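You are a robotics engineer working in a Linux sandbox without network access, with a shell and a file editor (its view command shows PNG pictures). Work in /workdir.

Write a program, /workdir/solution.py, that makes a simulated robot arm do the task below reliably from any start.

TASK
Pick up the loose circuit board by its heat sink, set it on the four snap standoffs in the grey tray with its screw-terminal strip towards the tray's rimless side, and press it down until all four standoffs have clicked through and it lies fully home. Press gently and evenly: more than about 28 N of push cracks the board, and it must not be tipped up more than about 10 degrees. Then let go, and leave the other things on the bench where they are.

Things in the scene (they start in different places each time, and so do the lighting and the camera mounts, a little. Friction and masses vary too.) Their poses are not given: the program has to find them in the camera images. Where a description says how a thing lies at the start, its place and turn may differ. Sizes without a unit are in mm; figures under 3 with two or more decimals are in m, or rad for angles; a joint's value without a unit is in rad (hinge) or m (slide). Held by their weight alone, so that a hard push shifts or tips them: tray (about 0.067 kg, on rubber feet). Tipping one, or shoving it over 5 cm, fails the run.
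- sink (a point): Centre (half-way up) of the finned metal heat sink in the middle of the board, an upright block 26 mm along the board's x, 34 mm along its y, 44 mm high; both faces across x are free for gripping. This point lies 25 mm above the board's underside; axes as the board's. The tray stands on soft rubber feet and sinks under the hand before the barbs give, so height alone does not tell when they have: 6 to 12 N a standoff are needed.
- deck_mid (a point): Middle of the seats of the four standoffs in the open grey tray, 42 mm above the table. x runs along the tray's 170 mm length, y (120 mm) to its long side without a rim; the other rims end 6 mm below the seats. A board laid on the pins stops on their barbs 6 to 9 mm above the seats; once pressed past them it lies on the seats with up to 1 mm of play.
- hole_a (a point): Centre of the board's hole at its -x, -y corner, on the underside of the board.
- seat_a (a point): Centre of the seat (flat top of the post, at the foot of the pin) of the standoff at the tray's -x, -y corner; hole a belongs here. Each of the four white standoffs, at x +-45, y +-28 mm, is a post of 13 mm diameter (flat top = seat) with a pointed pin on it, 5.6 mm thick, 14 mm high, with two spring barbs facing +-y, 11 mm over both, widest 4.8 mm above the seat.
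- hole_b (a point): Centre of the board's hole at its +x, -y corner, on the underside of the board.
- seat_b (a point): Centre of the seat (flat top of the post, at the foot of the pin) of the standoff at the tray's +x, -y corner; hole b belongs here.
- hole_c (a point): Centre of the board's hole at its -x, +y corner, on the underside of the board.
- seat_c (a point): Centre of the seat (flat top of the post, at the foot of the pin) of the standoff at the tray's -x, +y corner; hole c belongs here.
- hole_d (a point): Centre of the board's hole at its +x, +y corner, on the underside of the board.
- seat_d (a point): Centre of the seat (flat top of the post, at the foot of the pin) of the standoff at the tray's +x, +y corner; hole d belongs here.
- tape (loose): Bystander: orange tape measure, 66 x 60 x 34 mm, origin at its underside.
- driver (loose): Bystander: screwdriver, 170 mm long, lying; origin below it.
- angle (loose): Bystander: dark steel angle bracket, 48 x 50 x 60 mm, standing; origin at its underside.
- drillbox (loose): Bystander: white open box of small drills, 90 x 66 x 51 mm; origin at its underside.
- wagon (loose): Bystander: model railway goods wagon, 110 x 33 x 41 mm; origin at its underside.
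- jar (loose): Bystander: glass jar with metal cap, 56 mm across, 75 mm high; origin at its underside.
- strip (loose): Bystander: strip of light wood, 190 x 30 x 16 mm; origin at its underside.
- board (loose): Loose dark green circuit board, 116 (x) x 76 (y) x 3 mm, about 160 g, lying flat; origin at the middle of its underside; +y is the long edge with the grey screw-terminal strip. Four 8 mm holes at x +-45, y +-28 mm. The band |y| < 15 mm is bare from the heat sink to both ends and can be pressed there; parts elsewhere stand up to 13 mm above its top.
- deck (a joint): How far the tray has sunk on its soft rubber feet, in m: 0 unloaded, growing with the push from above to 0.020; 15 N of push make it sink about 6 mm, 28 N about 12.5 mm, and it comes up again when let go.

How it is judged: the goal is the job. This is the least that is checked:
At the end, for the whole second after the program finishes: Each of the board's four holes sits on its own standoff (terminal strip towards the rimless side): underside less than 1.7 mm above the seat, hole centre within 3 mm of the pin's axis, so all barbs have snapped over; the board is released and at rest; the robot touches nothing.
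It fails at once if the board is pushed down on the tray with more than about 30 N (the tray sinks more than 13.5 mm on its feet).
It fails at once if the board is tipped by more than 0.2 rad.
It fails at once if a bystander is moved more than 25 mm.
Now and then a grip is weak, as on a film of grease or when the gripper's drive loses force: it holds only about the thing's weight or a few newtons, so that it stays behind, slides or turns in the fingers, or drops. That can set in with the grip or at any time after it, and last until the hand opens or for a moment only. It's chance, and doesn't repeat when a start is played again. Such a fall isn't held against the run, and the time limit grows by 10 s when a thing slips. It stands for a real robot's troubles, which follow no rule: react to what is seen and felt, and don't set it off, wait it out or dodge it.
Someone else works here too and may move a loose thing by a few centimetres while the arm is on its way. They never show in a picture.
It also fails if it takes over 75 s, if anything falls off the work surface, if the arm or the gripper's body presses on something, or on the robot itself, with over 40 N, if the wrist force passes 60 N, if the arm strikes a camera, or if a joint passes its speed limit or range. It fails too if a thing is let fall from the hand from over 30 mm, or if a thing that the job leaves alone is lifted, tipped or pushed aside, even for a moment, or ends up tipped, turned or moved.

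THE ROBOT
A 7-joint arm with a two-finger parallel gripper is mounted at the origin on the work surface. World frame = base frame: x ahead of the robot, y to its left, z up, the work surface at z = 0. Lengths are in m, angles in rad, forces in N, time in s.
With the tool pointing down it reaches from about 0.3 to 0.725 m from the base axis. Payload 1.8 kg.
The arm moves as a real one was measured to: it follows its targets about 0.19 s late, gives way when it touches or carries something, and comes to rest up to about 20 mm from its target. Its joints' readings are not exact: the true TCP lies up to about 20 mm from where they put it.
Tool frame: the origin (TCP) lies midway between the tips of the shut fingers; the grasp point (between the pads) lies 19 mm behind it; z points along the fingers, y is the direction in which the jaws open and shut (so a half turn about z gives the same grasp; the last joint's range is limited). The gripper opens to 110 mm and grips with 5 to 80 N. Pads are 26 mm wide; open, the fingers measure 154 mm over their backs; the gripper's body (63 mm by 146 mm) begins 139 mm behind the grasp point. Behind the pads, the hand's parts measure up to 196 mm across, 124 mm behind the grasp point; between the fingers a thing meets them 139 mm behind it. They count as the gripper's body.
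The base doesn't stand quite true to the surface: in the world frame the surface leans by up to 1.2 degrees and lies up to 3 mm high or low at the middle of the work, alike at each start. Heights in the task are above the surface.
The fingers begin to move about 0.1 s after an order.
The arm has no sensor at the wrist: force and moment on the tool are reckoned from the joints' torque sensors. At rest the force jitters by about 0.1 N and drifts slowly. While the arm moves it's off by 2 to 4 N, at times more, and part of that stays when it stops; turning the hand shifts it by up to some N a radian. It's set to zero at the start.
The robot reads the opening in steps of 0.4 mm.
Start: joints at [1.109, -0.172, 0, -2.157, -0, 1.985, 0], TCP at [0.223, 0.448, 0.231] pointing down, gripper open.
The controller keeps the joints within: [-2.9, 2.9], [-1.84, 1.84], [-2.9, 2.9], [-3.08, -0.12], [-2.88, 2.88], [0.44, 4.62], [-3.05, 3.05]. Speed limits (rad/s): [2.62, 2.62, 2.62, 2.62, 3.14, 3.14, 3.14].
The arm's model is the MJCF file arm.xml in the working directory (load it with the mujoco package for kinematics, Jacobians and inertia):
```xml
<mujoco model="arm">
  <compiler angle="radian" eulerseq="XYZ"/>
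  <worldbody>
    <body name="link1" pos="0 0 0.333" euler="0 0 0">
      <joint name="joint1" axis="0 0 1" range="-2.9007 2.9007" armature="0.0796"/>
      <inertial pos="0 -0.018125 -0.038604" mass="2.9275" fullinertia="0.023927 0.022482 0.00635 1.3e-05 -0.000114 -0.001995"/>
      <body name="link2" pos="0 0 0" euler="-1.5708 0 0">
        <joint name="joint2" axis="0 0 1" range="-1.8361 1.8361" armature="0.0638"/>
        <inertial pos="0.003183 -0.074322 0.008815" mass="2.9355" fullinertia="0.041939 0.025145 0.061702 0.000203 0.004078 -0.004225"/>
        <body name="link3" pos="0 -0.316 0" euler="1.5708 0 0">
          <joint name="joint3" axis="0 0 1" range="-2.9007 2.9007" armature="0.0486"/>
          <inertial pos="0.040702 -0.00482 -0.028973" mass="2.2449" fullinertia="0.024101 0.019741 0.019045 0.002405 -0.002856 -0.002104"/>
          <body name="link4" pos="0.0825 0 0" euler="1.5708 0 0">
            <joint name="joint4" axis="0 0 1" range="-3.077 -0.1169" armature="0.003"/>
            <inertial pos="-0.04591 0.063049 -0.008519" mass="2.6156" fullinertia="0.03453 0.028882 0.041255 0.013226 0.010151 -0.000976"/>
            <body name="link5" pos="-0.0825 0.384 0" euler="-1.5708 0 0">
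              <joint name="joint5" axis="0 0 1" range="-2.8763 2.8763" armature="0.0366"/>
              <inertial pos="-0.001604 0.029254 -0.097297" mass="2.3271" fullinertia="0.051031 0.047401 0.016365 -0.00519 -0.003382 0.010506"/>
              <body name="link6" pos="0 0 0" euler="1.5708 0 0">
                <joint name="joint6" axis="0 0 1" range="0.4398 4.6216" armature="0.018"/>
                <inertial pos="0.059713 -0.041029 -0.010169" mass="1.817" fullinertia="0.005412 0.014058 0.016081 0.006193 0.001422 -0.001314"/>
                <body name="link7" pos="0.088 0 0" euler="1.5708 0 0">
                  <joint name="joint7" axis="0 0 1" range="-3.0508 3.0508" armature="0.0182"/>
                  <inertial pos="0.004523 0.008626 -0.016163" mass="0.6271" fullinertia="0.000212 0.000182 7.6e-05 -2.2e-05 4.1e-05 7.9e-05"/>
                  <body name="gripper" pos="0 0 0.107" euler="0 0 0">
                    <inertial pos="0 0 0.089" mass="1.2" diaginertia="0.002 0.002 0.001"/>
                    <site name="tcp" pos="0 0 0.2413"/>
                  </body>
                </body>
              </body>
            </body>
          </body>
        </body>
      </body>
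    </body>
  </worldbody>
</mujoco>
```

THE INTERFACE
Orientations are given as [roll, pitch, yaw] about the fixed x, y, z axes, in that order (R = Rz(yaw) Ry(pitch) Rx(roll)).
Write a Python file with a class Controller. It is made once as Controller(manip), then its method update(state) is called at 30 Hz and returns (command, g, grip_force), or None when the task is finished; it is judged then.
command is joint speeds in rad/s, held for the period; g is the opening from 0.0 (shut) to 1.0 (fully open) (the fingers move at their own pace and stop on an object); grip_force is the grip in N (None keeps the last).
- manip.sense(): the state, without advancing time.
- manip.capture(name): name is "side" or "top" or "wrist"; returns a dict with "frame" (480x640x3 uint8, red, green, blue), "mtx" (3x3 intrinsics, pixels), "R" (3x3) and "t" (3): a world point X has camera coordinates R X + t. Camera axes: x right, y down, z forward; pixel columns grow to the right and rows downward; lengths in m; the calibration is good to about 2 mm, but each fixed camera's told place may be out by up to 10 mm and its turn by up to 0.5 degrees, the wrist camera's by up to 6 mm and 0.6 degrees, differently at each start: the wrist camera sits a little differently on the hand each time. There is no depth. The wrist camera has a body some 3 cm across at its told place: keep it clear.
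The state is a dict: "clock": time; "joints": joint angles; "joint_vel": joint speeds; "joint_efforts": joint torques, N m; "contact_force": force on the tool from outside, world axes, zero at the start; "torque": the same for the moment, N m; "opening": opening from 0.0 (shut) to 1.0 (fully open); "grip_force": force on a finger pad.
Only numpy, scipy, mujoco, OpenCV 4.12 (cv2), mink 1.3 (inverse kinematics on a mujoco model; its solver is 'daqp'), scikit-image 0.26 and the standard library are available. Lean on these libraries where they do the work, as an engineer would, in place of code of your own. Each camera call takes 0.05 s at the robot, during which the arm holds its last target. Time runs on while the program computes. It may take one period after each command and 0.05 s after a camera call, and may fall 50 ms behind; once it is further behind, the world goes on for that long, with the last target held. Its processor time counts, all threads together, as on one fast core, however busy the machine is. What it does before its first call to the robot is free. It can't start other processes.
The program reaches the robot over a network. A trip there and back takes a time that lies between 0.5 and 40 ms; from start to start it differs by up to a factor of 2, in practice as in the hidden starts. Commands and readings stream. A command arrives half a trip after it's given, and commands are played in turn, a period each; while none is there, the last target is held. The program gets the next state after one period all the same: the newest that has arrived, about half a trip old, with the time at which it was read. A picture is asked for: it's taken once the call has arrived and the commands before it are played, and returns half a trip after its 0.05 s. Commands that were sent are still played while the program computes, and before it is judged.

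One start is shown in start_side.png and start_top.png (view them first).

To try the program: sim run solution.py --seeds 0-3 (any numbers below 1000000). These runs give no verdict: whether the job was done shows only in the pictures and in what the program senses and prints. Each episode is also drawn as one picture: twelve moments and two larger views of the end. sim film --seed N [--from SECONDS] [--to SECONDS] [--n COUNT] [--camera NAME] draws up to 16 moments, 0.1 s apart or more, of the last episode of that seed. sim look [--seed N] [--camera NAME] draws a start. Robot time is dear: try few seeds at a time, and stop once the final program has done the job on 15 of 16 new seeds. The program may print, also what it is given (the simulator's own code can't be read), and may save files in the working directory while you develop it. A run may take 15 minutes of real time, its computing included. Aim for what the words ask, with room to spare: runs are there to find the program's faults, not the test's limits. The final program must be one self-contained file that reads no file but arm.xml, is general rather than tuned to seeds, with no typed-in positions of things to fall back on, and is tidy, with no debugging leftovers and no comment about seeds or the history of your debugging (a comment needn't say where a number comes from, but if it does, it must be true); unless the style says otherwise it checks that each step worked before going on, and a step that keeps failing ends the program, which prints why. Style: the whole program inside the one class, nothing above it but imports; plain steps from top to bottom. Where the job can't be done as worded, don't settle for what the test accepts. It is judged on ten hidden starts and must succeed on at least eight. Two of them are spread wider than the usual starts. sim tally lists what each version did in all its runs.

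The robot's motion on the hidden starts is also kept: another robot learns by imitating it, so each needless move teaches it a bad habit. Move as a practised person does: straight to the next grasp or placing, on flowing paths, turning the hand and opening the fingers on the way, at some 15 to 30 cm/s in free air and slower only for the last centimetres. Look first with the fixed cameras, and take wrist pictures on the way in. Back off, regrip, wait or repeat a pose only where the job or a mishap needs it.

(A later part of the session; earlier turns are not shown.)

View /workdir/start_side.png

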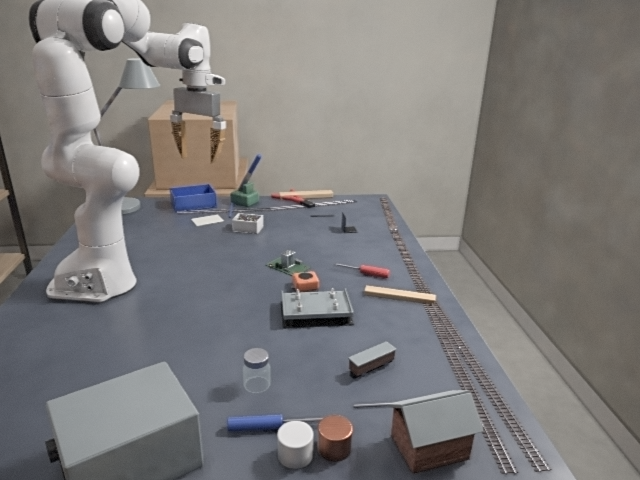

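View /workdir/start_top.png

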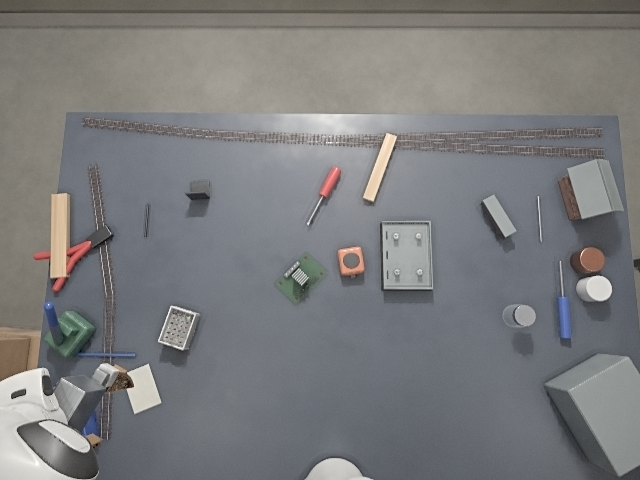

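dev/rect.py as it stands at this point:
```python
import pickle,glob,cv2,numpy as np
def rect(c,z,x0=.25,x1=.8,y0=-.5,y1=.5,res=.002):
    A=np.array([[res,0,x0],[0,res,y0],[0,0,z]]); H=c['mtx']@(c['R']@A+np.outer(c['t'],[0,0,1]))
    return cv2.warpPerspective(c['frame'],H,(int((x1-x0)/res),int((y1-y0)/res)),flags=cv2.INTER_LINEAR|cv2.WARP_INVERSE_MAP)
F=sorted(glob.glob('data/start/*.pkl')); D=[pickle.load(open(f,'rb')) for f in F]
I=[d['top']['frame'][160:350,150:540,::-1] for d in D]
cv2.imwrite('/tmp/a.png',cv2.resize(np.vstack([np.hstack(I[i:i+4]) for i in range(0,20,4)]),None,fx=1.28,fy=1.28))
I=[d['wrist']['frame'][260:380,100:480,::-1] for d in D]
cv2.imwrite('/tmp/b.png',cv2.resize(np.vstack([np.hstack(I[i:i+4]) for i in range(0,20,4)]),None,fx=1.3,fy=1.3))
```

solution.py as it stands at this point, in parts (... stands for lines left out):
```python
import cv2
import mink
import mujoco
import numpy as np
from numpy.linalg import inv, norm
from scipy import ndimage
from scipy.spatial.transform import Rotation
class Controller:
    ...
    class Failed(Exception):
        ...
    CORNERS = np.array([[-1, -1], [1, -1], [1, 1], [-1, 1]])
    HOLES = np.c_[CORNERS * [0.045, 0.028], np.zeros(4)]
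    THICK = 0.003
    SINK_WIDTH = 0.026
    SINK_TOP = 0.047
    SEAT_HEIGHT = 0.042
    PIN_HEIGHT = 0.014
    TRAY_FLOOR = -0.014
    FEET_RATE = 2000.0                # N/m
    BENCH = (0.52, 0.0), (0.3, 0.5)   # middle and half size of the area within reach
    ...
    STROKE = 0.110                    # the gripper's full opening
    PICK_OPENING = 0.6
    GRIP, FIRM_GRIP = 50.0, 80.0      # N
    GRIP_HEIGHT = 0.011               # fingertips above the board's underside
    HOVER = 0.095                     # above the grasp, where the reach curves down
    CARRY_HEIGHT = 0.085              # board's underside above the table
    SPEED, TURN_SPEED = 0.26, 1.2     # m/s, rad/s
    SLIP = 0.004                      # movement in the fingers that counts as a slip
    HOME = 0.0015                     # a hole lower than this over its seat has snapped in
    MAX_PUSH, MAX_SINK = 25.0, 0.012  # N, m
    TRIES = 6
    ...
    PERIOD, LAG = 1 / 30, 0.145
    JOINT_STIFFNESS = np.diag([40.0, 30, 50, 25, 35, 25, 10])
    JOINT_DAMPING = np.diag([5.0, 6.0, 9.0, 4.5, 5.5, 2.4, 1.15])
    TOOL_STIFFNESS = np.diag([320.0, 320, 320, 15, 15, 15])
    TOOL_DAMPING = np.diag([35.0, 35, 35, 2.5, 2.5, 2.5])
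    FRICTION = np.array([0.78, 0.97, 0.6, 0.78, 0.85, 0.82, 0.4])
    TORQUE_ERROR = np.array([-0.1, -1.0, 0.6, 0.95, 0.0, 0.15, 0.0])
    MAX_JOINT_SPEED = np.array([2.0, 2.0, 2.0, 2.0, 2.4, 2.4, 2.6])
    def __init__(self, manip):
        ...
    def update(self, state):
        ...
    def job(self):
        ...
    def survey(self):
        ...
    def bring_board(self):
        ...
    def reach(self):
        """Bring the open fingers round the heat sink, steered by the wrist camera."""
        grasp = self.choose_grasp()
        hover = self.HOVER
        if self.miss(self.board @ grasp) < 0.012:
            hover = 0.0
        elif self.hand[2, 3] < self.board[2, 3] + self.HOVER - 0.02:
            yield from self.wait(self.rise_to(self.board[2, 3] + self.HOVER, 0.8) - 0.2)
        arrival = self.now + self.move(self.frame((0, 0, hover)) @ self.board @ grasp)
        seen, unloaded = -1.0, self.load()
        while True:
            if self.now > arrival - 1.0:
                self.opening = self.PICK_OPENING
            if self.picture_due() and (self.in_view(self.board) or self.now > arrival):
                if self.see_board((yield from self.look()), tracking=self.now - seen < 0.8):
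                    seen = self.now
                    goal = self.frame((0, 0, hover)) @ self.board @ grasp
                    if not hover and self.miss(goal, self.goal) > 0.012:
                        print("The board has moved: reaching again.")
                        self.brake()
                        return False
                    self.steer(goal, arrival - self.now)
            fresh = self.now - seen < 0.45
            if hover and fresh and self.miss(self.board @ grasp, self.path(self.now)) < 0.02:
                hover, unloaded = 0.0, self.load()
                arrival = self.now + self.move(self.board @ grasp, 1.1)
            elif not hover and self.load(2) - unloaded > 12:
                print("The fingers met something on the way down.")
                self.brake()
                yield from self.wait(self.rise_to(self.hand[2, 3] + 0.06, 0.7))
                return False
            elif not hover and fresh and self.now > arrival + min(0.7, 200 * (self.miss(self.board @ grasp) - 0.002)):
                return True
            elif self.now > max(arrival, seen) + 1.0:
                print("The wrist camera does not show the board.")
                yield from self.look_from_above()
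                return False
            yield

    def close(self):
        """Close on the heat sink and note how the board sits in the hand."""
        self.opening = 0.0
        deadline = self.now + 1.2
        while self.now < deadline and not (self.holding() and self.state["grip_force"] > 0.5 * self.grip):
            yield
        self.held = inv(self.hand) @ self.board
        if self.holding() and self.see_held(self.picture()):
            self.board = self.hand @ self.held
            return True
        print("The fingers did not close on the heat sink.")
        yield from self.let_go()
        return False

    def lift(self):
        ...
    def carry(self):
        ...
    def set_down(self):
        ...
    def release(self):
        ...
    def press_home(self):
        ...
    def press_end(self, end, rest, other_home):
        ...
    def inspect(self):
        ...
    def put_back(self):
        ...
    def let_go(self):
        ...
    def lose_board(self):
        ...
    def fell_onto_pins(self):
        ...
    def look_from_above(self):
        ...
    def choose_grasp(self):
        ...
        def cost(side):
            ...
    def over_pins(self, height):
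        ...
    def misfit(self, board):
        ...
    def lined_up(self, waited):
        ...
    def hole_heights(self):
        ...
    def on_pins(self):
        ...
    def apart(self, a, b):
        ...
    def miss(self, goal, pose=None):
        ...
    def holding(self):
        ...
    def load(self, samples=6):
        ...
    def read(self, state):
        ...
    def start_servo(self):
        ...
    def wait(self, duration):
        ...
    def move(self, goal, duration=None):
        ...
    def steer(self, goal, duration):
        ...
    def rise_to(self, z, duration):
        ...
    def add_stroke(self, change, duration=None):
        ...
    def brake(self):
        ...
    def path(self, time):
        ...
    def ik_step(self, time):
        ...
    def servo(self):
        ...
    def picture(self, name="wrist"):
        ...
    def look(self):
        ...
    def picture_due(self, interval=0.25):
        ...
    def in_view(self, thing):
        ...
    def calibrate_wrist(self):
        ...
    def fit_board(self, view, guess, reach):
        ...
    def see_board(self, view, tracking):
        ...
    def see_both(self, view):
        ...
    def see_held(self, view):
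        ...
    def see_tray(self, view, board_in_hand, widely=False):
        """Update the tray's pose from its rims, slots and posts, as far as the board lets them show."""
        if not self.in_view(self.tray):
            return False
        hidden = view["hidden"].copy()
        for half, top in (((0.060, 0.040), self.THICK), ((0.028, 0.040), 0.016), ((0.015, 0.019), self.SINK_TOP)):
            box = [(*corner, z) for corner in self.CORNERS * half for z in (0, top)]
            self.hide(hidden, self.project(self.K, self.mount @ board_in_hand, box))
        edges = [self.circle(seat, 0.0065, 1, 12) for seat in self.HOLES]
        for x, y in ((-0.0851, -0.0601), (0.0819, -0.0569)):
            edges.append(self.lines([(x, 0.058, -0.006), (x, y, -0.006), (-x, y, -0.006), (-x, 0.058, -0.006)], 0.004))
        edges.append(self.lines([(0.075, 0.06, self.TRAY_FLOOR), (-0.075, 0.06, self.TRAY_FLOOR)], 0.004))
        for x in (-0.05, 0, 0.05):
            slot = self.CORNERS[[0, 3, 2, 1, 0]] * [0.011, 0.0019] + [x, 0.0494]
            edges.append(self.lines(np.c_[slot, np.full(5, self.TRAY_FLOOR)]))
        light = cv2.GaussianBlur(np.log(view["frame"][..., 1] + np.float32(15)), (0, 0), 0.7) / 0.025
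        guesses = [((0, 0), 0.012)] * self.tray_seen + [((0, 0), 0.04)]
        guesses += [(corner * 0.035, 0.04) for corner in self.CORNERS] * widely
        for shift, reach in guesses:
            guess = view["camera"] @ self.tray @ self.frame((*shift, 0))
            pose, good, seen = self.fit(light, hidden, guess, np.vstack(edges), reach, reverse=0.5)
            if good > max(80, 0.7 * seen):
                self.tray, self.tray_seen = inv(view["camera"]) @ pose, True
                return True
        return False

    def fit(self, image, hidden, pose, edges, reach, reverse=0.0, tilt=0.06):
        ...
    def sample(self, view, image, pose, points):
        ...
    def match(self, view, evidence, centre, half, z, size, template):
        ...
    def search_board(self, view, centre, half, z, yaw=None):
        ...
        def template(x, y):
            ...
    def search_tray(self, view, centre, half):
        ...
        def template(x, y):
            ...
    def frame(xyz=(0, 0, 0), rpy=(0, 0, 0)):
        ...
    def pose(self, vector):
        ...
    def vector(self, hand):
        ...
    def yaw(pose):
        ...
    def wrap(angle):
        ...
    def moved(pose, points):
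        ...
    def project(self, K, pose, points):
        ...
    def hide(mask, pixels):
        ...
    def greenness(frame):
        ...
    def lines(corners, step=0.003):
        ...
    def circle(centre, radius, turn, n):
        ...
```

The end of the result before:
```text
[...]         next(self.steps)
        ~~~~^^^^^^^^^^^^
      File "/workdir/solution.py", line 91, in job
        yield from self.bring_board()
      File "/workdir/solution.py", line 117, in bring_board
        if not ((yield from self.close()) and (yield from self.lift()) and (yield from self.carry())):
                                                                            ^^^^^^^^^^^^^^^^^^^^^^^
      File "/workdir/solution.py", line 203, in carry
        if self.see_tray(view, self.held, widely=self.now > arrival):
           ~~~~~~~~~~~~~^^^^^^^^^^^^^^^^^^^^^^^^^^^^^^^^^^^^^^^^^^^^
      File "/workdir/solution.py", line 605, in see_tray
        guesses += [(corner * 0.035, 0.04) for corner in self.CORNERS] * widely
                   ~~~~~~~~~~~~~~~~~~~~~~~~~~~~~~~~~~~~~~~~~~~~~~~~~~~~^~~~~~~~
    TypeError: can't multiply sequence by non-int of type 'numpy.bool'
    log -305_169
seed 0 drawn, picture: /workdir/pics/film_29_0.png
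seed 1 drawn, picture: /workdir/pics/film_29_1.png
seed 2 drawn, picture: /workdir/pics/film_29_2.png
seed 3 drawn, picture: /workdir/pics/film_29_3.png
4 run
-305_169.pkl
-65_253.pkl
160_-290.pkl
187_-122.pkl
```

```bash
cd /workdir; sed -i 's/        guesses += \[(corner \* 0.035, 0.04) for corner in self.CORNERS\] \* widely/        guesses += [(corner * 0.035, 0.04) for corner in self.CORNERS if widely]/' solution.py; python dev/show.py -305_169 f; python dev/show.py -305_169 l 3 9 4; python dev/show.py -65_253 f; python dev/show.py -305_169 p 3.5 9 1
```

View /tmp/a.png

```text
1 3.56 board 0.025 190 190 [ 579.9 -293.2    2.9   -0.5    0.6   98. ] in hand [ 20.7 154.2 127.4 179.4  -0.6]
2 3.90 board 0.01 192 192 [ 577.1 -294.7    0.8   -0.5    1.1   98. ] in hand [ 12.5  73.6 117.9 179.4  -1.1]
3 4.25 board 0.01 142 142 [ 575.1 -295.4   -0.3    0.2    2.2   98.1] in hand [  -4.     8.9  109.1 -179.5   -1.8]
4 4.61 board 0.01 112 114 [ 575.3 -293.9   -0.5    0.2    2.2   98.2] in hand [  -3.8   -1.4   76.3 -179.4   -1.3]
5 4.96 board 0.01 96 98 [ 576.1 -291.3   -0.6   -0.     2.2   98.5] in hand [  -0.2   -2.1   22.3 -179.9   -0.6]
6 5.31 board 0.004 98 102 [ 576.5 -290.6   -0.2    0.6    2.4   98.8] in hand [  -0.4   -0.7   10.3 -179.4   -0.6]
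7 5.79 board 0.004 98 102 [ 578.2 -290.1   12.6    0.5    2.9   98.9] in hand [  -0.3   -0.5   10.  -179.3   -0.8]
8 6.14 board 0.004 99 102 [ 577.7 -289.2   66.9    0.8    2.8   98.1] in hand [  -0.6   -0.6   11.  -179.    -0.6]
9 6.49 board 0.004 99 102 [ 564.7 -238.4   83.1    0.6    2.5   87.2] in hand [  -0.6   -0.6   11.  -179.1   -0.7]
10 6.84 board 0.004 97 101 [ 541.8 -149.2   83.3   -0.4    2.3   69.2] in hand [  -0.5   -0.5   11.2 -180.    -1. ]
11 7.19 board 0.004 101 103 [519.2 -61.4  78.7  -2.2   1.2  51.1] in hand [  0.2  -0.4  16.4 178.3  -0.5]
12 7.54 board 0.004 100 103 [496.6  27.2  80.   -2.3  -0.1  32.8] in hand [  0.2  -0.4  16.8 177.9   0.2]
13 7.89 board 0.004 96 104 [475.4 114.5  84.3  -2.3  -0.1  14.9] in hand [  0.4  -0.3  17.  177.   -0.2]
3.11 ['bring_board', 'reach'] [468.  -59.  144.9] e [-1.  -0.1 -1.7] F [ 1.8 -1.  -3.2] push 0.0 op 109.9 g 0 cpu 0
3.24 ['bring_board', 'reach'] [482.9 -90.  139.8] e [-1.2 -0.2 -1.7] F [-1.2 -1.5 -1.7] push 0.0 op 109.9 g 0 cpu 0
3.38 ['bring_board', 'reach'] [ 497.6 -120.9  134.7] e [-1.5 -0.4 -1.7] F [-0.6 -1.5 -1.8] push 0.0 op 109.9 g 0 cpu 0
3.56 ['bring_board', 'reach'] [ 520.2 -164.5  129. ] e [ 0.5 -1.6 -0.5] F [ 0.1  0.4 -2.6] push 0.0 op 78.8 g 0 cpu 60
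3.75 ['bring_board', 'reach'] [ 538.4 -204.5  121.1] e [-2.9  2.8 -1. ] F [-0.8  1.8 -2.7] push 0.0 op 66.1 g 0 cpu 3
3.93 ['bring_board', 'reach'] [ 559.8 -246.6  117.3] e [-0.8  1.1  1.3] F [ 1.3 -3.8 -2.3] push 0.0 op 66.1 g 0 cpu 2
4.07 ['bring_board', 'reach'] [ 571.  -272.9  113.1] e [ 0.  -1.6  0.4] F [-0.5 -2.9 -0.9] push 0.0 op 66.1 g 0 cpu 0
4.25 ['bring_board', 'reach'] [ 577.4 -287.9  106.3] e [ 0.5  1.7 -1.9] F [ 0.8 -1.5 -0.8] push 0.0 op 66.1 g 0 cpu 16
4.38 ['bring_board', 'reach'] [ 577.8 -291.7   96.8] e [ 0.8  2.5 -2.2] F [-1.7 -3.2 -0.2] push 0.0 op 66.1 g 0 cpu 0
4.52 ['reach', 'look'] [ 579.  -293.6   81. ] e [ 2.   1.  -1.8] F [-0.2 -2.1  0.3] push 0.0 op 66.1 g 0 cpu 1
4.71 ['bring_board', 'reach'] [ 577.1 -292.7   48.4] e [ 0.6  1.9 -2.3] F [-0.6 -0.6 -1.6] push 0.0 op 66.1 g 0 cpu 0
4.84 ['bring_board', 'reach'] [ 576.7 -292.7   29.2] e [ 0.9  2.  -0.8] F [ 0.6 -1.4 -0.9] push 0.0 op 66.1 g 0 cpu 0
5.03 ['bring_board', 'close'] [ 576.2 -292.2   13. ] e [ 0.8  1.7 -0.7] F [ 1.2 -2.2 -2.7] push 0.0 op 66.1 g 0 cpu 0
5.16 ['bring_board', 'close'] [ 576.3 -291.4    9.9] e [ 0.9  2.1 -0.7] F [ 0.8 -1.8 -2.2] push 0.0 op 51.7 g 0 cpu 2
5.34 ['lift', 'wait'] [ 577.5 -290.5   10.5] e [1.6 1.2 0. ] F [ 0.2 -1.4 -1.7] push 0.0 op 23.8 g 50 cpu 1
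5.47 ['lift', 'wait'] [ 577.6 -290.4   10.6] e [1.6 0.5 0.2] F [ 0.3 -1.7 -3.2] push 0.0 op 23.8 g 50 cpu 0
5.61 ['lift', 'wait'] [ 578.7 -290.3   12.8] e [ 2.7  0.5 -0. ] F [ 1.3 -2.  -5.5] push 0.0 op 23.8 g 50 cpu 0
5.79 ['bring_board', 'carry'] [ 577.8 -290.2   28.9] e [ 1.7  0.7 -1.1] F [ 1.7 -1.4 -5.5] push 0.0 op 23.8 g 50 cpu 19
5.92 ['bring_board', 'carry'] [ 578.1 -290.9   51.2] e [ 2.1 -0.1 -0.8] F [-0.7 -1.1 -4.4] push 0.0 op 23.8 g 50 cpu 0
6.06 ['carry', 'look'] [ 578.4 -290.4   73.2] e [ 2.7 -0.7 -0.9] F [-0.4 -1.8 -1.6] push 0.0 op 23.8 g 50 cpu 0
6.24 ['bring_board', 'carry'] [ 577.  -277.2   92.8] e [ 4.6 -1.2  0.8] F [ 0.3 -3.3 -0.2] push 0.0 op 23.8 g 50 cpu 2
6.38 ['bring_board', 'carry'] [ 570.  -254.2   94.9] e [ 3.3 -0.8  0.2] F [ 1.  -2.2 -4.1] push 0.0 op 23.8 g 50 cpu 0
6.56 ['bring_board', 'carry'] [ 557.2 -208.9   93.2] e [ 1.2  0.8 -1.9] F [-0.5 -1.4 -3.1] push 0.0 op 23.8 g 50 cpu 0
6.69 ['bring_board', 'carry'] [ 548.5 -175.6   93.8] e [ 0.9  0.4 -1.7] F [-0.4 -1.8 -3.3] push 0.0 op 23.8 g 50 cpu 1
6.88 ['bring_board', 'carry'] [ 536.6 -127.7   94.9] e [ 0.4  2.1 -0.7] F [ 1.1 -2.6 -3.2] push 0.0 op 24.9 g 15 cpu 2
7.01 ['bring_board', 'carry'] [527.5 -94.7  95.1] e [-0.3  1.5 -0.5] F [-0.6 -3.2 -5. ] push 0.0 op 23.5 g 50 cpu 0
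7.19 ['bring_board', 'carry'] [515.6 -48.3  95.2] e [-0.8  1.6 -0.4] F [ 0.7 -2.9 -4.6] push 0.0 op 23.5 g 50 cpu 14
7.33 ['bring_board', 'carry'] [506.9 -14.2  95.4] e [-1.2  2.1 -0.2] F [-0.2 -2.9 -2.9] push 0.0 op 22.8 g 80 cpu 0
7.46 ['carry', 'look'] [498.1  18.7  96.2] e [-1.6  1.4  0.3] F [ 0.6 -2.8 -4.4] push 0.0 op 22.8 g 80 cpu 0
7.64 ['bring_board', 'carry'] [488.5  66.  100. ] e [0.1 2.4 1.6] F [-0.  -2.4 -4.1] push 0.0 op 22.8 g 80 cpu 1
7.78 ['bring_board', 'carry'] [479.9  98.8 101.6] e [-0.1  1.5  1.3] F [-1.2 -1.9 -4.2] push 0.0 op 22.8 g 80 cpu 0
2 2.99 board 0.025 103 103 [483.7 -91.8   3.2  -0.1  -0.9   4.8] in hand [-72.8  42.2 112.4 179.8   1.1]
3 3.36 board 0.01 144 144 [482.1 -93.1   1.7  -0.6  -1.4   5. ] in hand [-28.6  17.5 103.6 179.4   1.7]
4 3.71 board 0.01 133 133 [481.2 -93.8   1.3  -0.9  -2.    5.1] in hand [ -2.8  -0.9 104.2 179.3   1.6]
5 4.06 board 0.01 110 112 [481.2 -91.6   1.1  -0.9  -2.1   5.3] in hand [ -0.2  -2.6  65.3 179.5   1. ]
6 4.55 board 0.004 104 104 [480.5 -88.8   0.7  -0.7  -1.9   5.3] in hand [   2.4   -0.4   12.2 -180.     0.3]
7 5.03 board 0.004 100 104 [480.8 -88.7  13.4  -1.1  -2.5   5.5] in hand [  2.5  -0.1  11.6 179.7   0.8]
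8 5.38 board 0.004 101 104 [482.7 -86.1  68.7  -1.7  -2.9   5.9] in hand [  2.2  -0.3  12.3 179.1   1.2]
9 5.73 board 0.004 96 104 [484.8 -32.3  85.6  -1.8  -2.7   9. ] in hand [  2.2  -0.3  12.3 178.9   1.4]
10 6.08 board 0.004 96 104 [490.6  57.8  85.   -1.3  -1.7  13.8] in hand [  2.2  -0.3  12.2 178.8   1.4]
11 6.43 board 0.004 92 104 [496.3 148.2  85.   -0.7  -1.   18.7] in hand [  2.2  -0.3  12.2 178.8   1.5]
```

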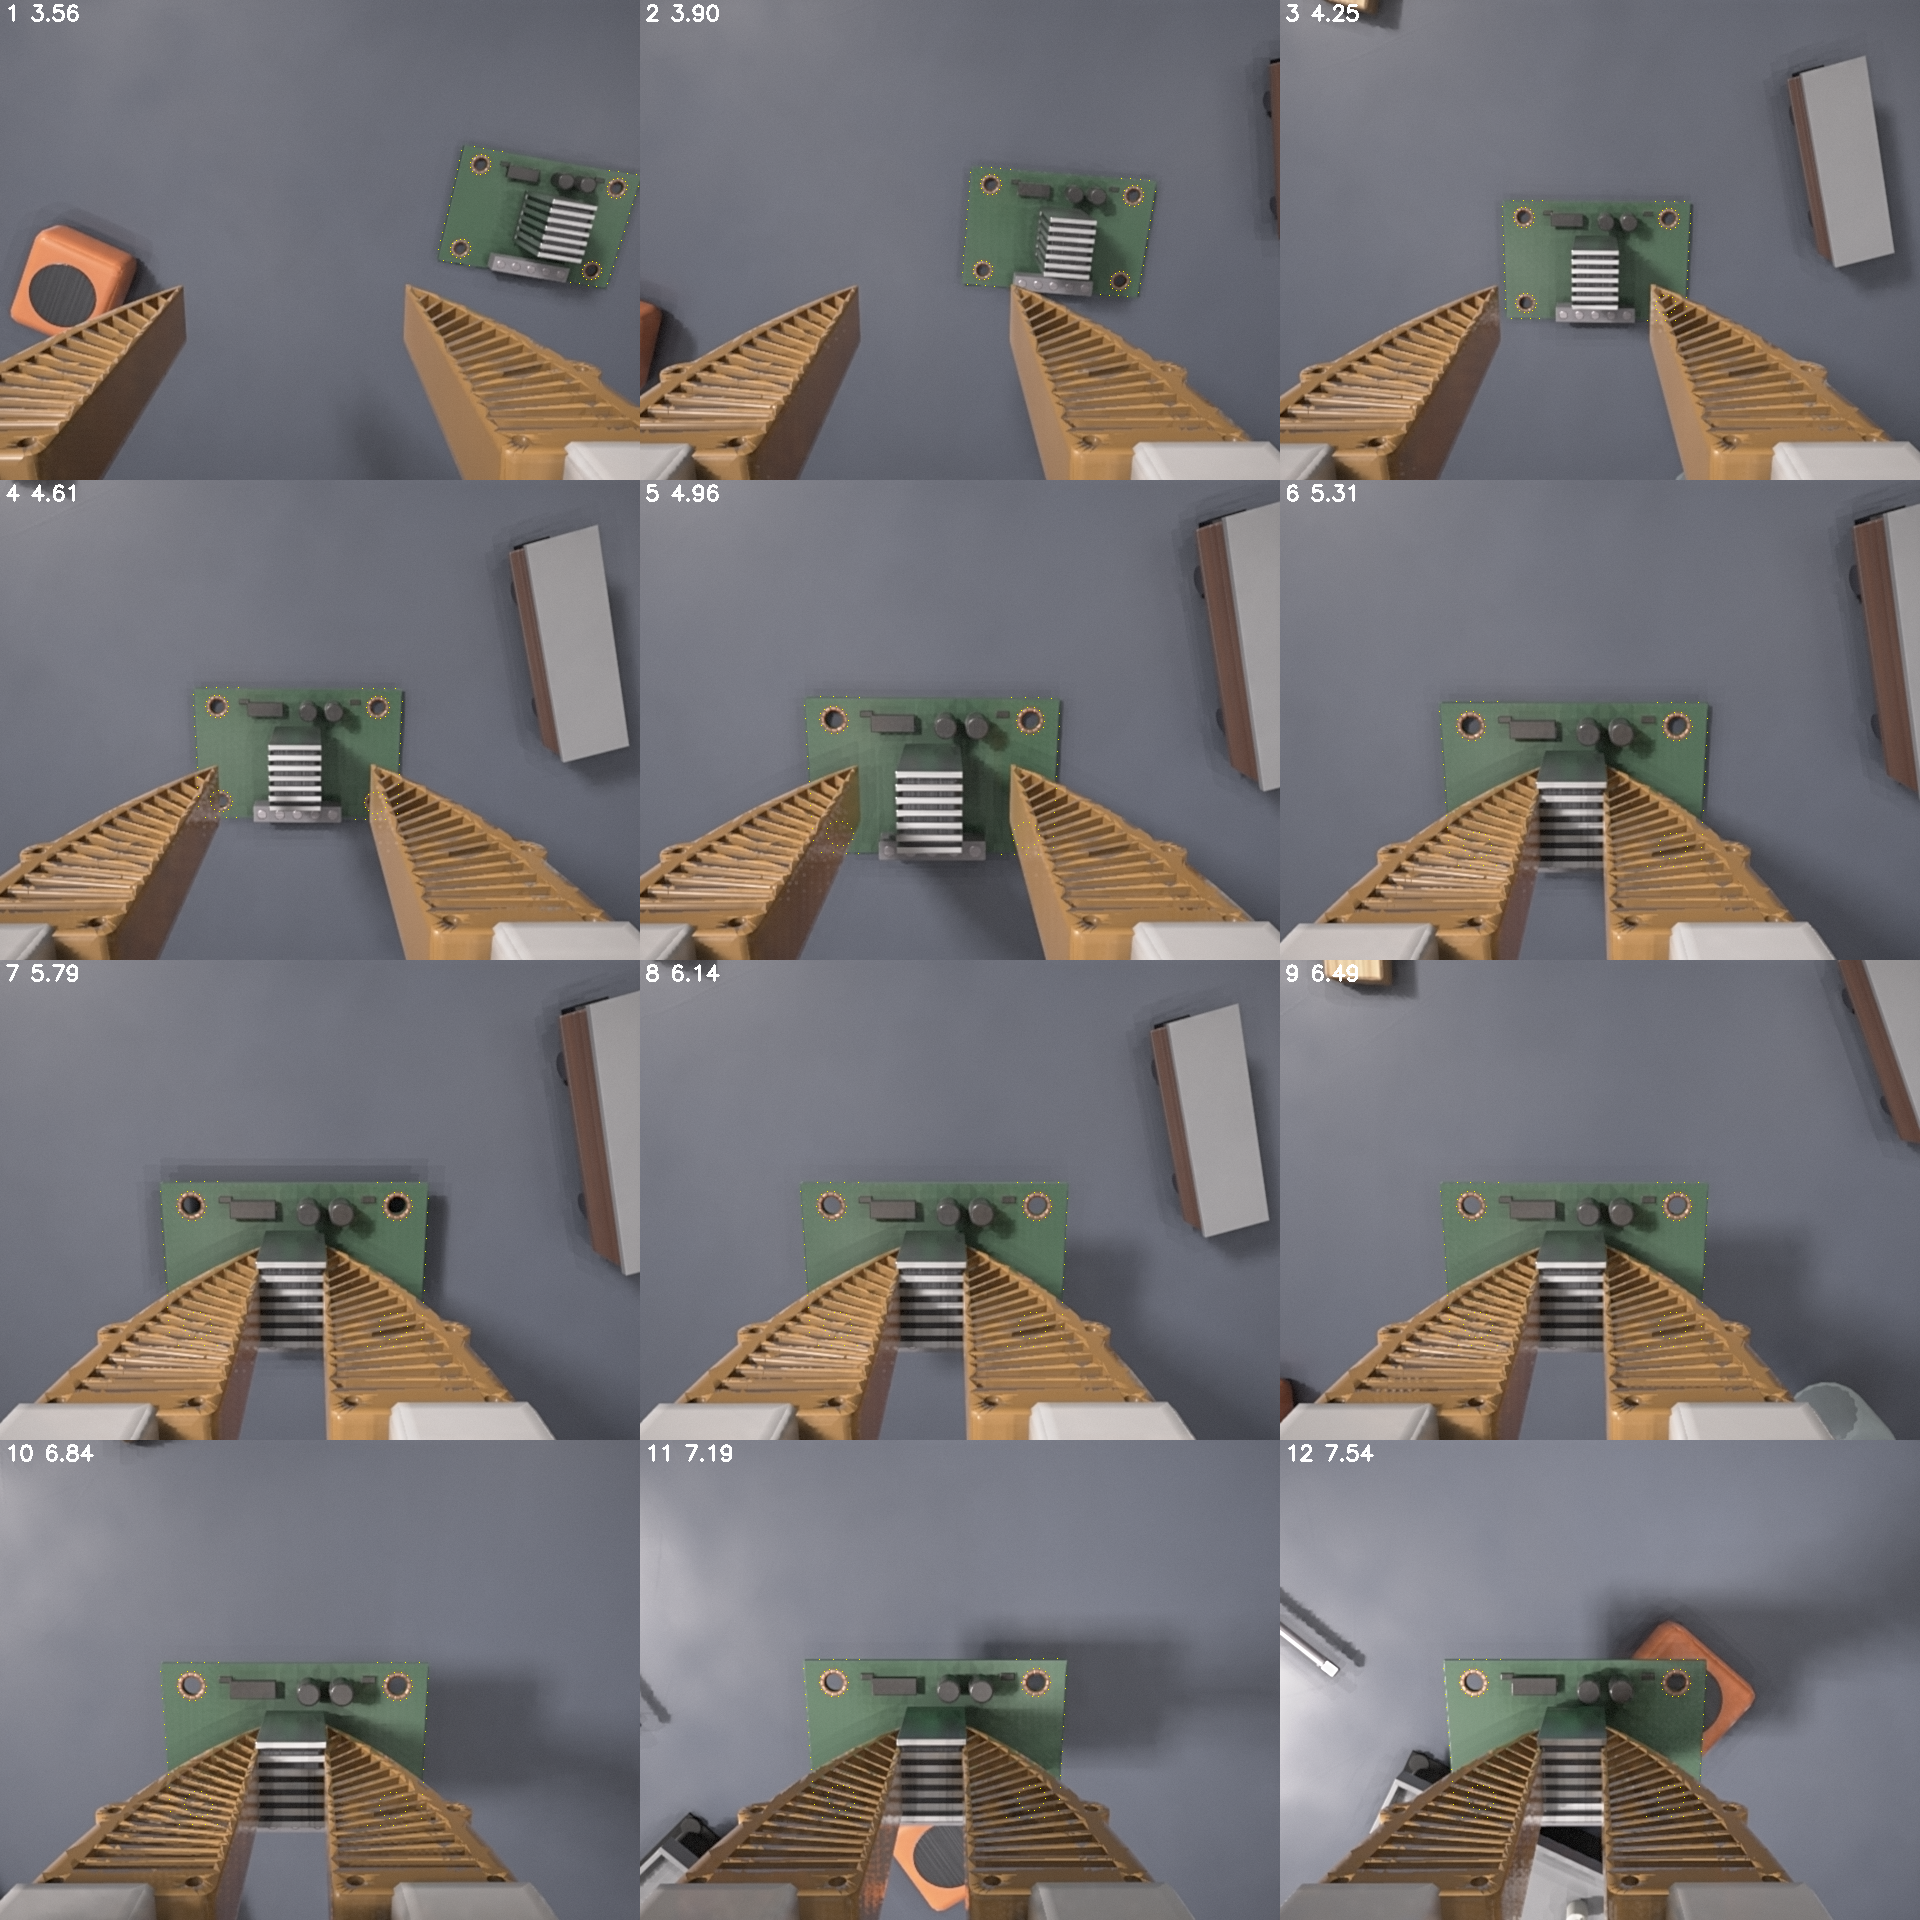

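```bash
cd /workdir; python - <<'E'
s=open('solution.py').read()
def rep(a,b):
    global s
    assert s.count(a)==1,(a,s.count(a)); s=s.replace(a,b)
rep("""            elif not hover and fresh and self.now > arrival + min(0.7, 200 * (self.miss(self.board @ grasp) - 0.002)):
""","""            elif not hover and fresh and self.now > arrival + (-0.1 if self.miss(self.board @ grasp) < 0.003 else 0.6):
""")
rep("""        deadline = self.now + 1.2
        while self.now < deadline and not (self.holding() and self.state["grip_force"] > 0.5 * self.grip):
            yield
        self.held = inv(self.hand) @ self.board
        if self.holding() and self.see_held(self.picture()):
            self.board = self.hand @ self.held
            return True
        print("The fingers did not close on the heat sink.")
""","""        deadline = self.now + 0.9
        while self.now < deadline:
            if self.holding() and self.state["grip_force"] > 0.5 * self.grip:
                self.held = inv(self.hand) @ self.board
                if not self.see_held(self.picture()):
                    break
                self.board = self.hand @ self.held
                return True
            yield
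        print("The fingers have no firm hold on the heat sink: gripping again.")
""")
open('solution.py','w').write(s)
E
cat > dev/go.sh <<'E'
mkdir -p data/old; mv data/run_* data/old/ 2>/dev/null; sim run dev/log.py --seeds $1 | grep -v -e drawn -e printed: | sed 's/(forces smoothed.*limit)//'
E
sh dev/go.sh 0-3; for f in data/run_*; do k=${f#data/run_}; echo $k; python dev/show.py ${k%.pkl} b; done
```

```text
seed 0: ran (15.53 s, 0.35 s of it while the program computed)
  peaks : {'wrist_N': 17.21, 'joint_speed': 0.27}
    Done: the board lies home on all four standoffs.
    log 187_-122
seed 1: ran (16.77 s, 0.47 s of it while the program computed)
  peaks : {'wrist_N': 17.76, 'joint_speed': 0.28}
    Done: the board lies home on all four standoffs.
    log -65_253
seed 2: ran (17.78 s, 0.43 s of it while the program computed)
  peaks : {'wrist_N': 17.46, 'joint_speed': 0.2}; upsets: ['board was moved 19 mm at 2.3 s']
    Done: the board lies home on all four standoffs.
    log 160_-290
seed 3: ran (19.19 s, 0.45 s of it while the program computed)
  peaks : {'wrist_N': 18.97, 'joint_speed': 0.49}; upsets: ['board was moved 25 mm at 3.1 s']
    The board is slipping: gripping harder.
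    Done: the board lies home on all four standoffs.
    log -305_169
4 run
-305_169.pkl
10.58 True [7.2 6.8 7.1 7.5] z 47.7 F -0.7 push 0.0 [ 1.7 -0.8 19.4] misfit 0.2
12.23 True [6.9 6.5 6.5 6.9] z 45.9 F 4.7 push 12.0 [-12.   -1.1  10. ] misfit 0.2
12.52 True [7.  5.8 5.6 6.9] z 43.7 F 9.1 push 15.5 [-11.9  -1.1   8.8] misfit 0.2
12.80 True [7.2 4.9 4.8 7.1] z 42.3 F 11.9 push 19.0 [-11.5  -1.1   7.7] misfit 0.2
13.08 True [7.  0.6 0.6 7.1] z 40.9 F 13.2 push 22.5 [-11.5  -1.4   3.2] misfit 0.6
13.70 True [7.  1.  0.9 6.9] z 48.3 F -1.6 push 0.0 [-10.5  -0.6  16.8] misfit 0.6
15.25 True [5.9 0.6 0.6 5.9] z 45.3 F 5.9 push 10.5 [ 7.5 -0.4 10.1] misfit 0.3
15.53 True [5.1 0.7 0.6 4.9] z 43.7 F 8.3 push 14.0 [ 7.4 -0.5  8.6] misfit 0.3
15.82 True [4.3 1.  0.2 3.6] z 41.8 F 10.1 push 17.5 [ 7.3 -0.6  7.1] misfit 0.1
16.11 True [ 0.3  0.1 -0.4 -0.2] z 40.7 F 15.9 push 21.0 [ 7.1 -0.7  2.3] misfit 0.4
16.73 True [ 0.3  0.3 -0.2 -0.2] z 47.8 F -1.3 push 0.0 [11.2  0.9 12. ] misfit 1.1
-65_253.pkl
8.51 True [6.  7.  7.4 6.3] z 48.8 F 0.1 push 0.0 [ 1.3 -4.  17.5] misfit 0.7
10.19 True [6.4 5.3 5.8 7. ] z 47.0 F 8.4 push 12.0 [-11.4  -0.5  10.6] misfit 0.9
10.47 True [6.5 4.6 5.1 7.1] z 45.2 F 11.1 push 15.5 [-11.5  -0.5   9.7] misfit 0.9
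10.72 True [6.4 3.5 4.2 7.1] z 43.9 F 12.7 push 18.5 [-11.4  -0.6   8.5] misfit 1.0
10.97 True [ 6.2 -0.6  0.   6.8] z 42.0 F 15.5 push 21.5 [-11.6  -0.6   3.7] misfit 1.0
11.59 True [ 6.3 -0.5 -0.   6.7] z 49.4 F -0.3 push 0.0 [-11.2  -0.5  15.6] misfit 1.0
13.18 True [5.2 0.  0.6 5.8] z 46.3 F 8.6 push 11.0 [ 7.6  0.  10.1] misfit 0.7
13.43 True [ 4.4 -0.2  0.5  5.1] z 44.8 F 12.5 push 14.0 [7.6 0.  8.8] misfit 0.7
13.68 True [-0.7 -0.5  0.  -0.1] z 44.9 F 9.9 push 17.0 [7.2 0.  3.2] misfit 0.8
14.30 True [-0.6 -0.3  0.4  0.2] z 49.3 F -0.0 push 0.0 [ 9.7  0.1 10.4] misfit 0.9
160_-290.pkl
9.28 True [5.9 6.3 6.8 6.4] z 39.3 F -0.4 push 0.0 [ 0.3  0.8 18.7] misfit 0.9
10.97 True [6.3 5.  5.3 6.6] z 37.0 F 6.3 push 12.0 [-11.1   1.4  10.2] misfit 1.1
11.22 True [6.4 4.5 5.2 7.1] z 35.5 F 10.1 push 15.0 [-11.    1.4   9.6] misfit 1.3
11.47 True [6.7 4.1 4.3 6.9] z 34.1 F 13.9 push 18.0 [-10.8   1.3   8.6] misfit 1.2
11.72 True [ 6.2 -0.7 -0.4  6.5] z 36.1 F 10.3 push 21.0 [-11.2   1.3   3.4] misfit 1.2
12.33 True [ 6.3 -0.5 -0.1  6.6] z 39.6 F -0.2 push 0.0 [-9.1 -0.4 16.2] misfit 1.2
13.95 True [ 4.9 -0.4 -0.1  5.2] z 36.4 F 7.2 push 11.5 [ 8.   0.5 10.6] misfit 1.0
14.20 True [ 4.2 -0.3 -0.1  4.5] z 34.8 F 10.3 push 14.5 [7.8 0.5 9.7] misfit 1.0
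14.45 True [ 3.4 -0.4 -0.1  3.7] z 33.1 F 14.3 push 17.5 [7.8 0.5 8.5] misfit 1.1
14.70 True [-1.2 -0.7 -0.4 -0.9] z 31.6 F 16.8 push 20.5 [7.6 0.5 3.2] misfit 0.9
15.32 True [-1.  -0.9 -0.5 -0.5] z 39.2 F -0.1 push 0.0 [ 9.8  0.1 11.3] misfit 1.0
187_-122.pkl
7.38 True [6.9 6.9 6.8 6.8] z 43.0 F -1.5 push 0.0 [-0.2 -2.2 20.3] misfit 0.3
8.99 True [7.1 6.1 6.  7. ] z 40.8 F 6.9 push 11.5 [-12.2   0.7   9.1] misfit 0.3
9.25 True [7.4 5.5 5.2 7.1] z 39.1 F 10.7 push 14.5 [-11.9   0.5   8.2] misfit 0.4
9.53 True [7.3 4.8 4.5 7. ] z 37.7 F 12.9 push 18.0 [-12.1   0.5   7.1] misfit 0.4
9.82 True [ 7.   0.3 -0.1  6.7] z 36.3 F 15.3 push 21.5 [-12.    0.2   2.4] misfit 0.6
10.43 True [ 7.1  0.1 -0.   6.9] z 43.3 F -0.3 push 0.0 [-8.4 -0.3 17. ] misfit 0.8
11.95 True [ 6.   0.  -0.2  5.9] z 40.8 F 5.5 push 10.0 [ 6.8 -0.2 10.3] misfit 0.6
12.20 True [ 5.4  0.3 -0.2  4.9] z 39.3 F 9.3 push 13.0 [ 6.6 -0.3  9.2] misfit 0.4
12.45 True [-0.1  0.3  0.4 -0. ] z 41.8 F 9.2 push 16.0 [ 6.3 -0.3  3.1] misfit 0.5
13.07 True [-0.1 -0.  -0.2 -0.3] z 43.0 F -0.6 push 0.0 [10.9 -1.5 12.5] misfit 1.2
```

View /workdir/pics/film_33_3.png

```bash
cd /workdir; ls pics; cat > dev/plot.py <<'E'
import sys,pickle,numpy as np,cv2,glob
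rows=[]
for f in (sorted(glob.glob('data/run_*'))[:6] if len(sys.argv)<2 else [f'data/run_{k}.pkl' for k in sys.argv[1:]]):
    L=pickle.load(open(f,'rb'))[0]; t=np.array([l['st']['clock'] for l in L]); p=np.array([l['hand'][:3,3] for l in L]); d=np.array([l['due'][:3] for l in L])
    v=np.linalg.norm(np.diff(p,axis=0),axis=1)/np.diff(t); im=np.full((320,1900,3),255,np.uint8); sx=1900/max(20,t[-1])
    for y in range(0,320,80): cv2.line(im,(0,319-y),(1900,319-y),(220,220,220))
    for T,y,c in ((t[1:],v*800,(0,0,200)),(t,p[:,2]*1300,(200,0,0)),(t,np.linalg.norm((p-d)[:,:2],axis=1)*1e4,(0,160,0)),(t,np.array([l['st']['contact_force'][2] for l in L])*8+20,(0,0,0))):
        cv2.polylines(im,[np.c_[T*sx,319-y].astype(np.int32)],False,c,1,cv2.LINE_AA)
    last=None;k=0
    for l in L:
        n=[x for x in l['step'] if x not in('wait','look','inspect')][-1:]
        if n!=last and n: x=int(l['st']['clock']*sx); cv2.line(im,(x,0),(x,320),(180,180,180)); cv2.putText(im,'%s %.1f'%(n[0],l['st']['clock']),(x,15+k%3*15),0,.45,(0,0,0)); k+=1
        last=n
    rows.append(im)
cv2.imwrite('/tmp/b.png',np.vstack(rows))
E
python dev/plot.py
```

View /tmp/b.png

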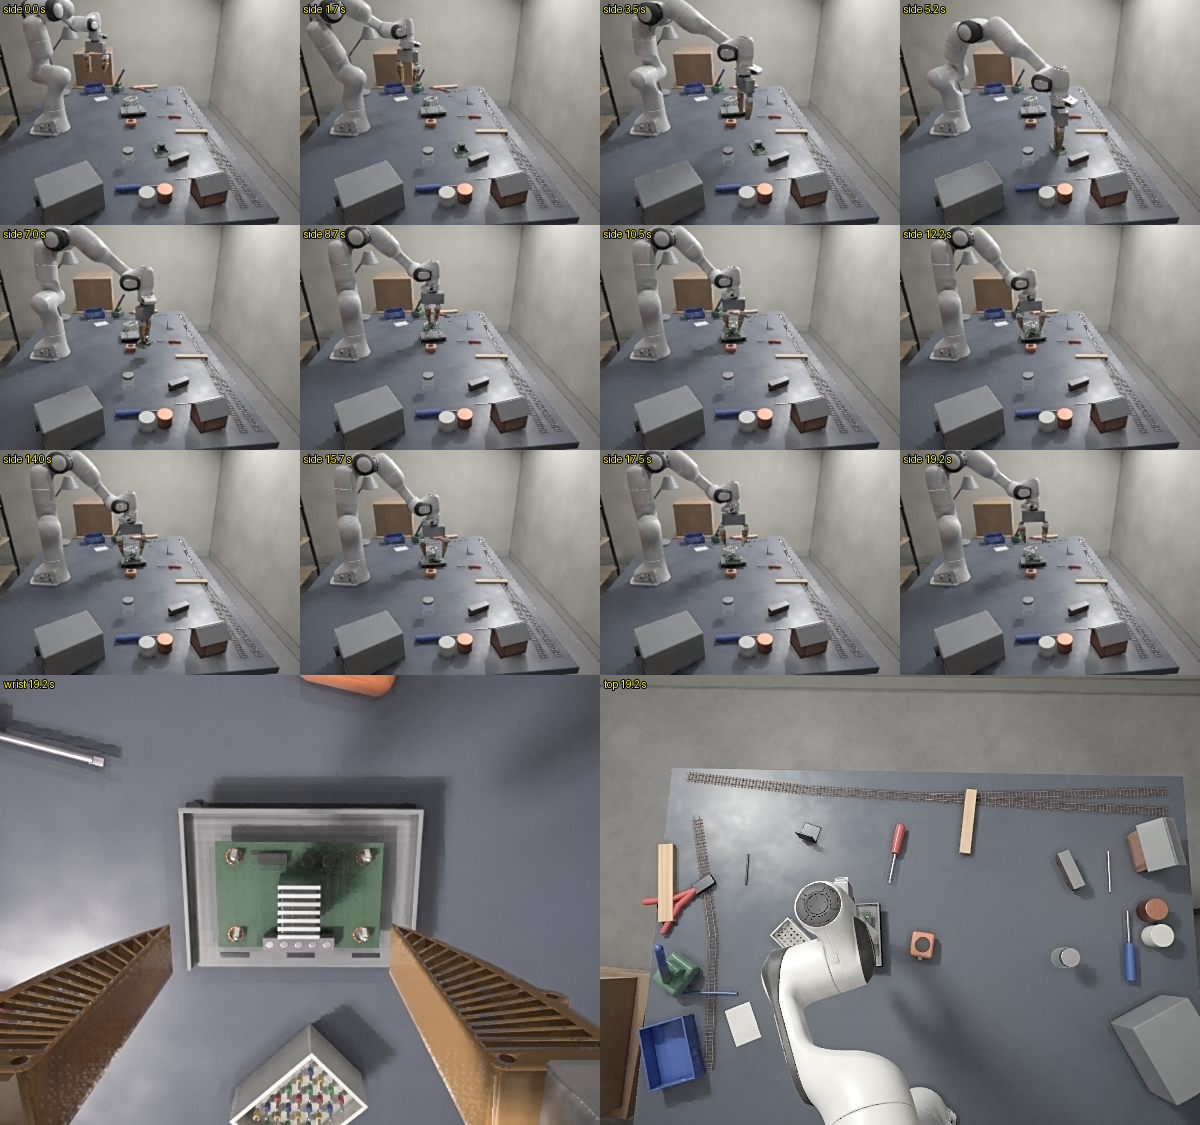

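```text
film_23_0.png
film_23_1.png
film_23_2.png
film_25_0.png
film_25_1.png
film_29_0.png
film_29_1.png
film_29_2.png
film_29_3.png
film_33_0.png
film_33_1.png
film_33_2.png
film_33_3.png
look_1.png
look_2.png
look_3.png
look_4.png
look_5.png
look_6.png
look_7.png
```

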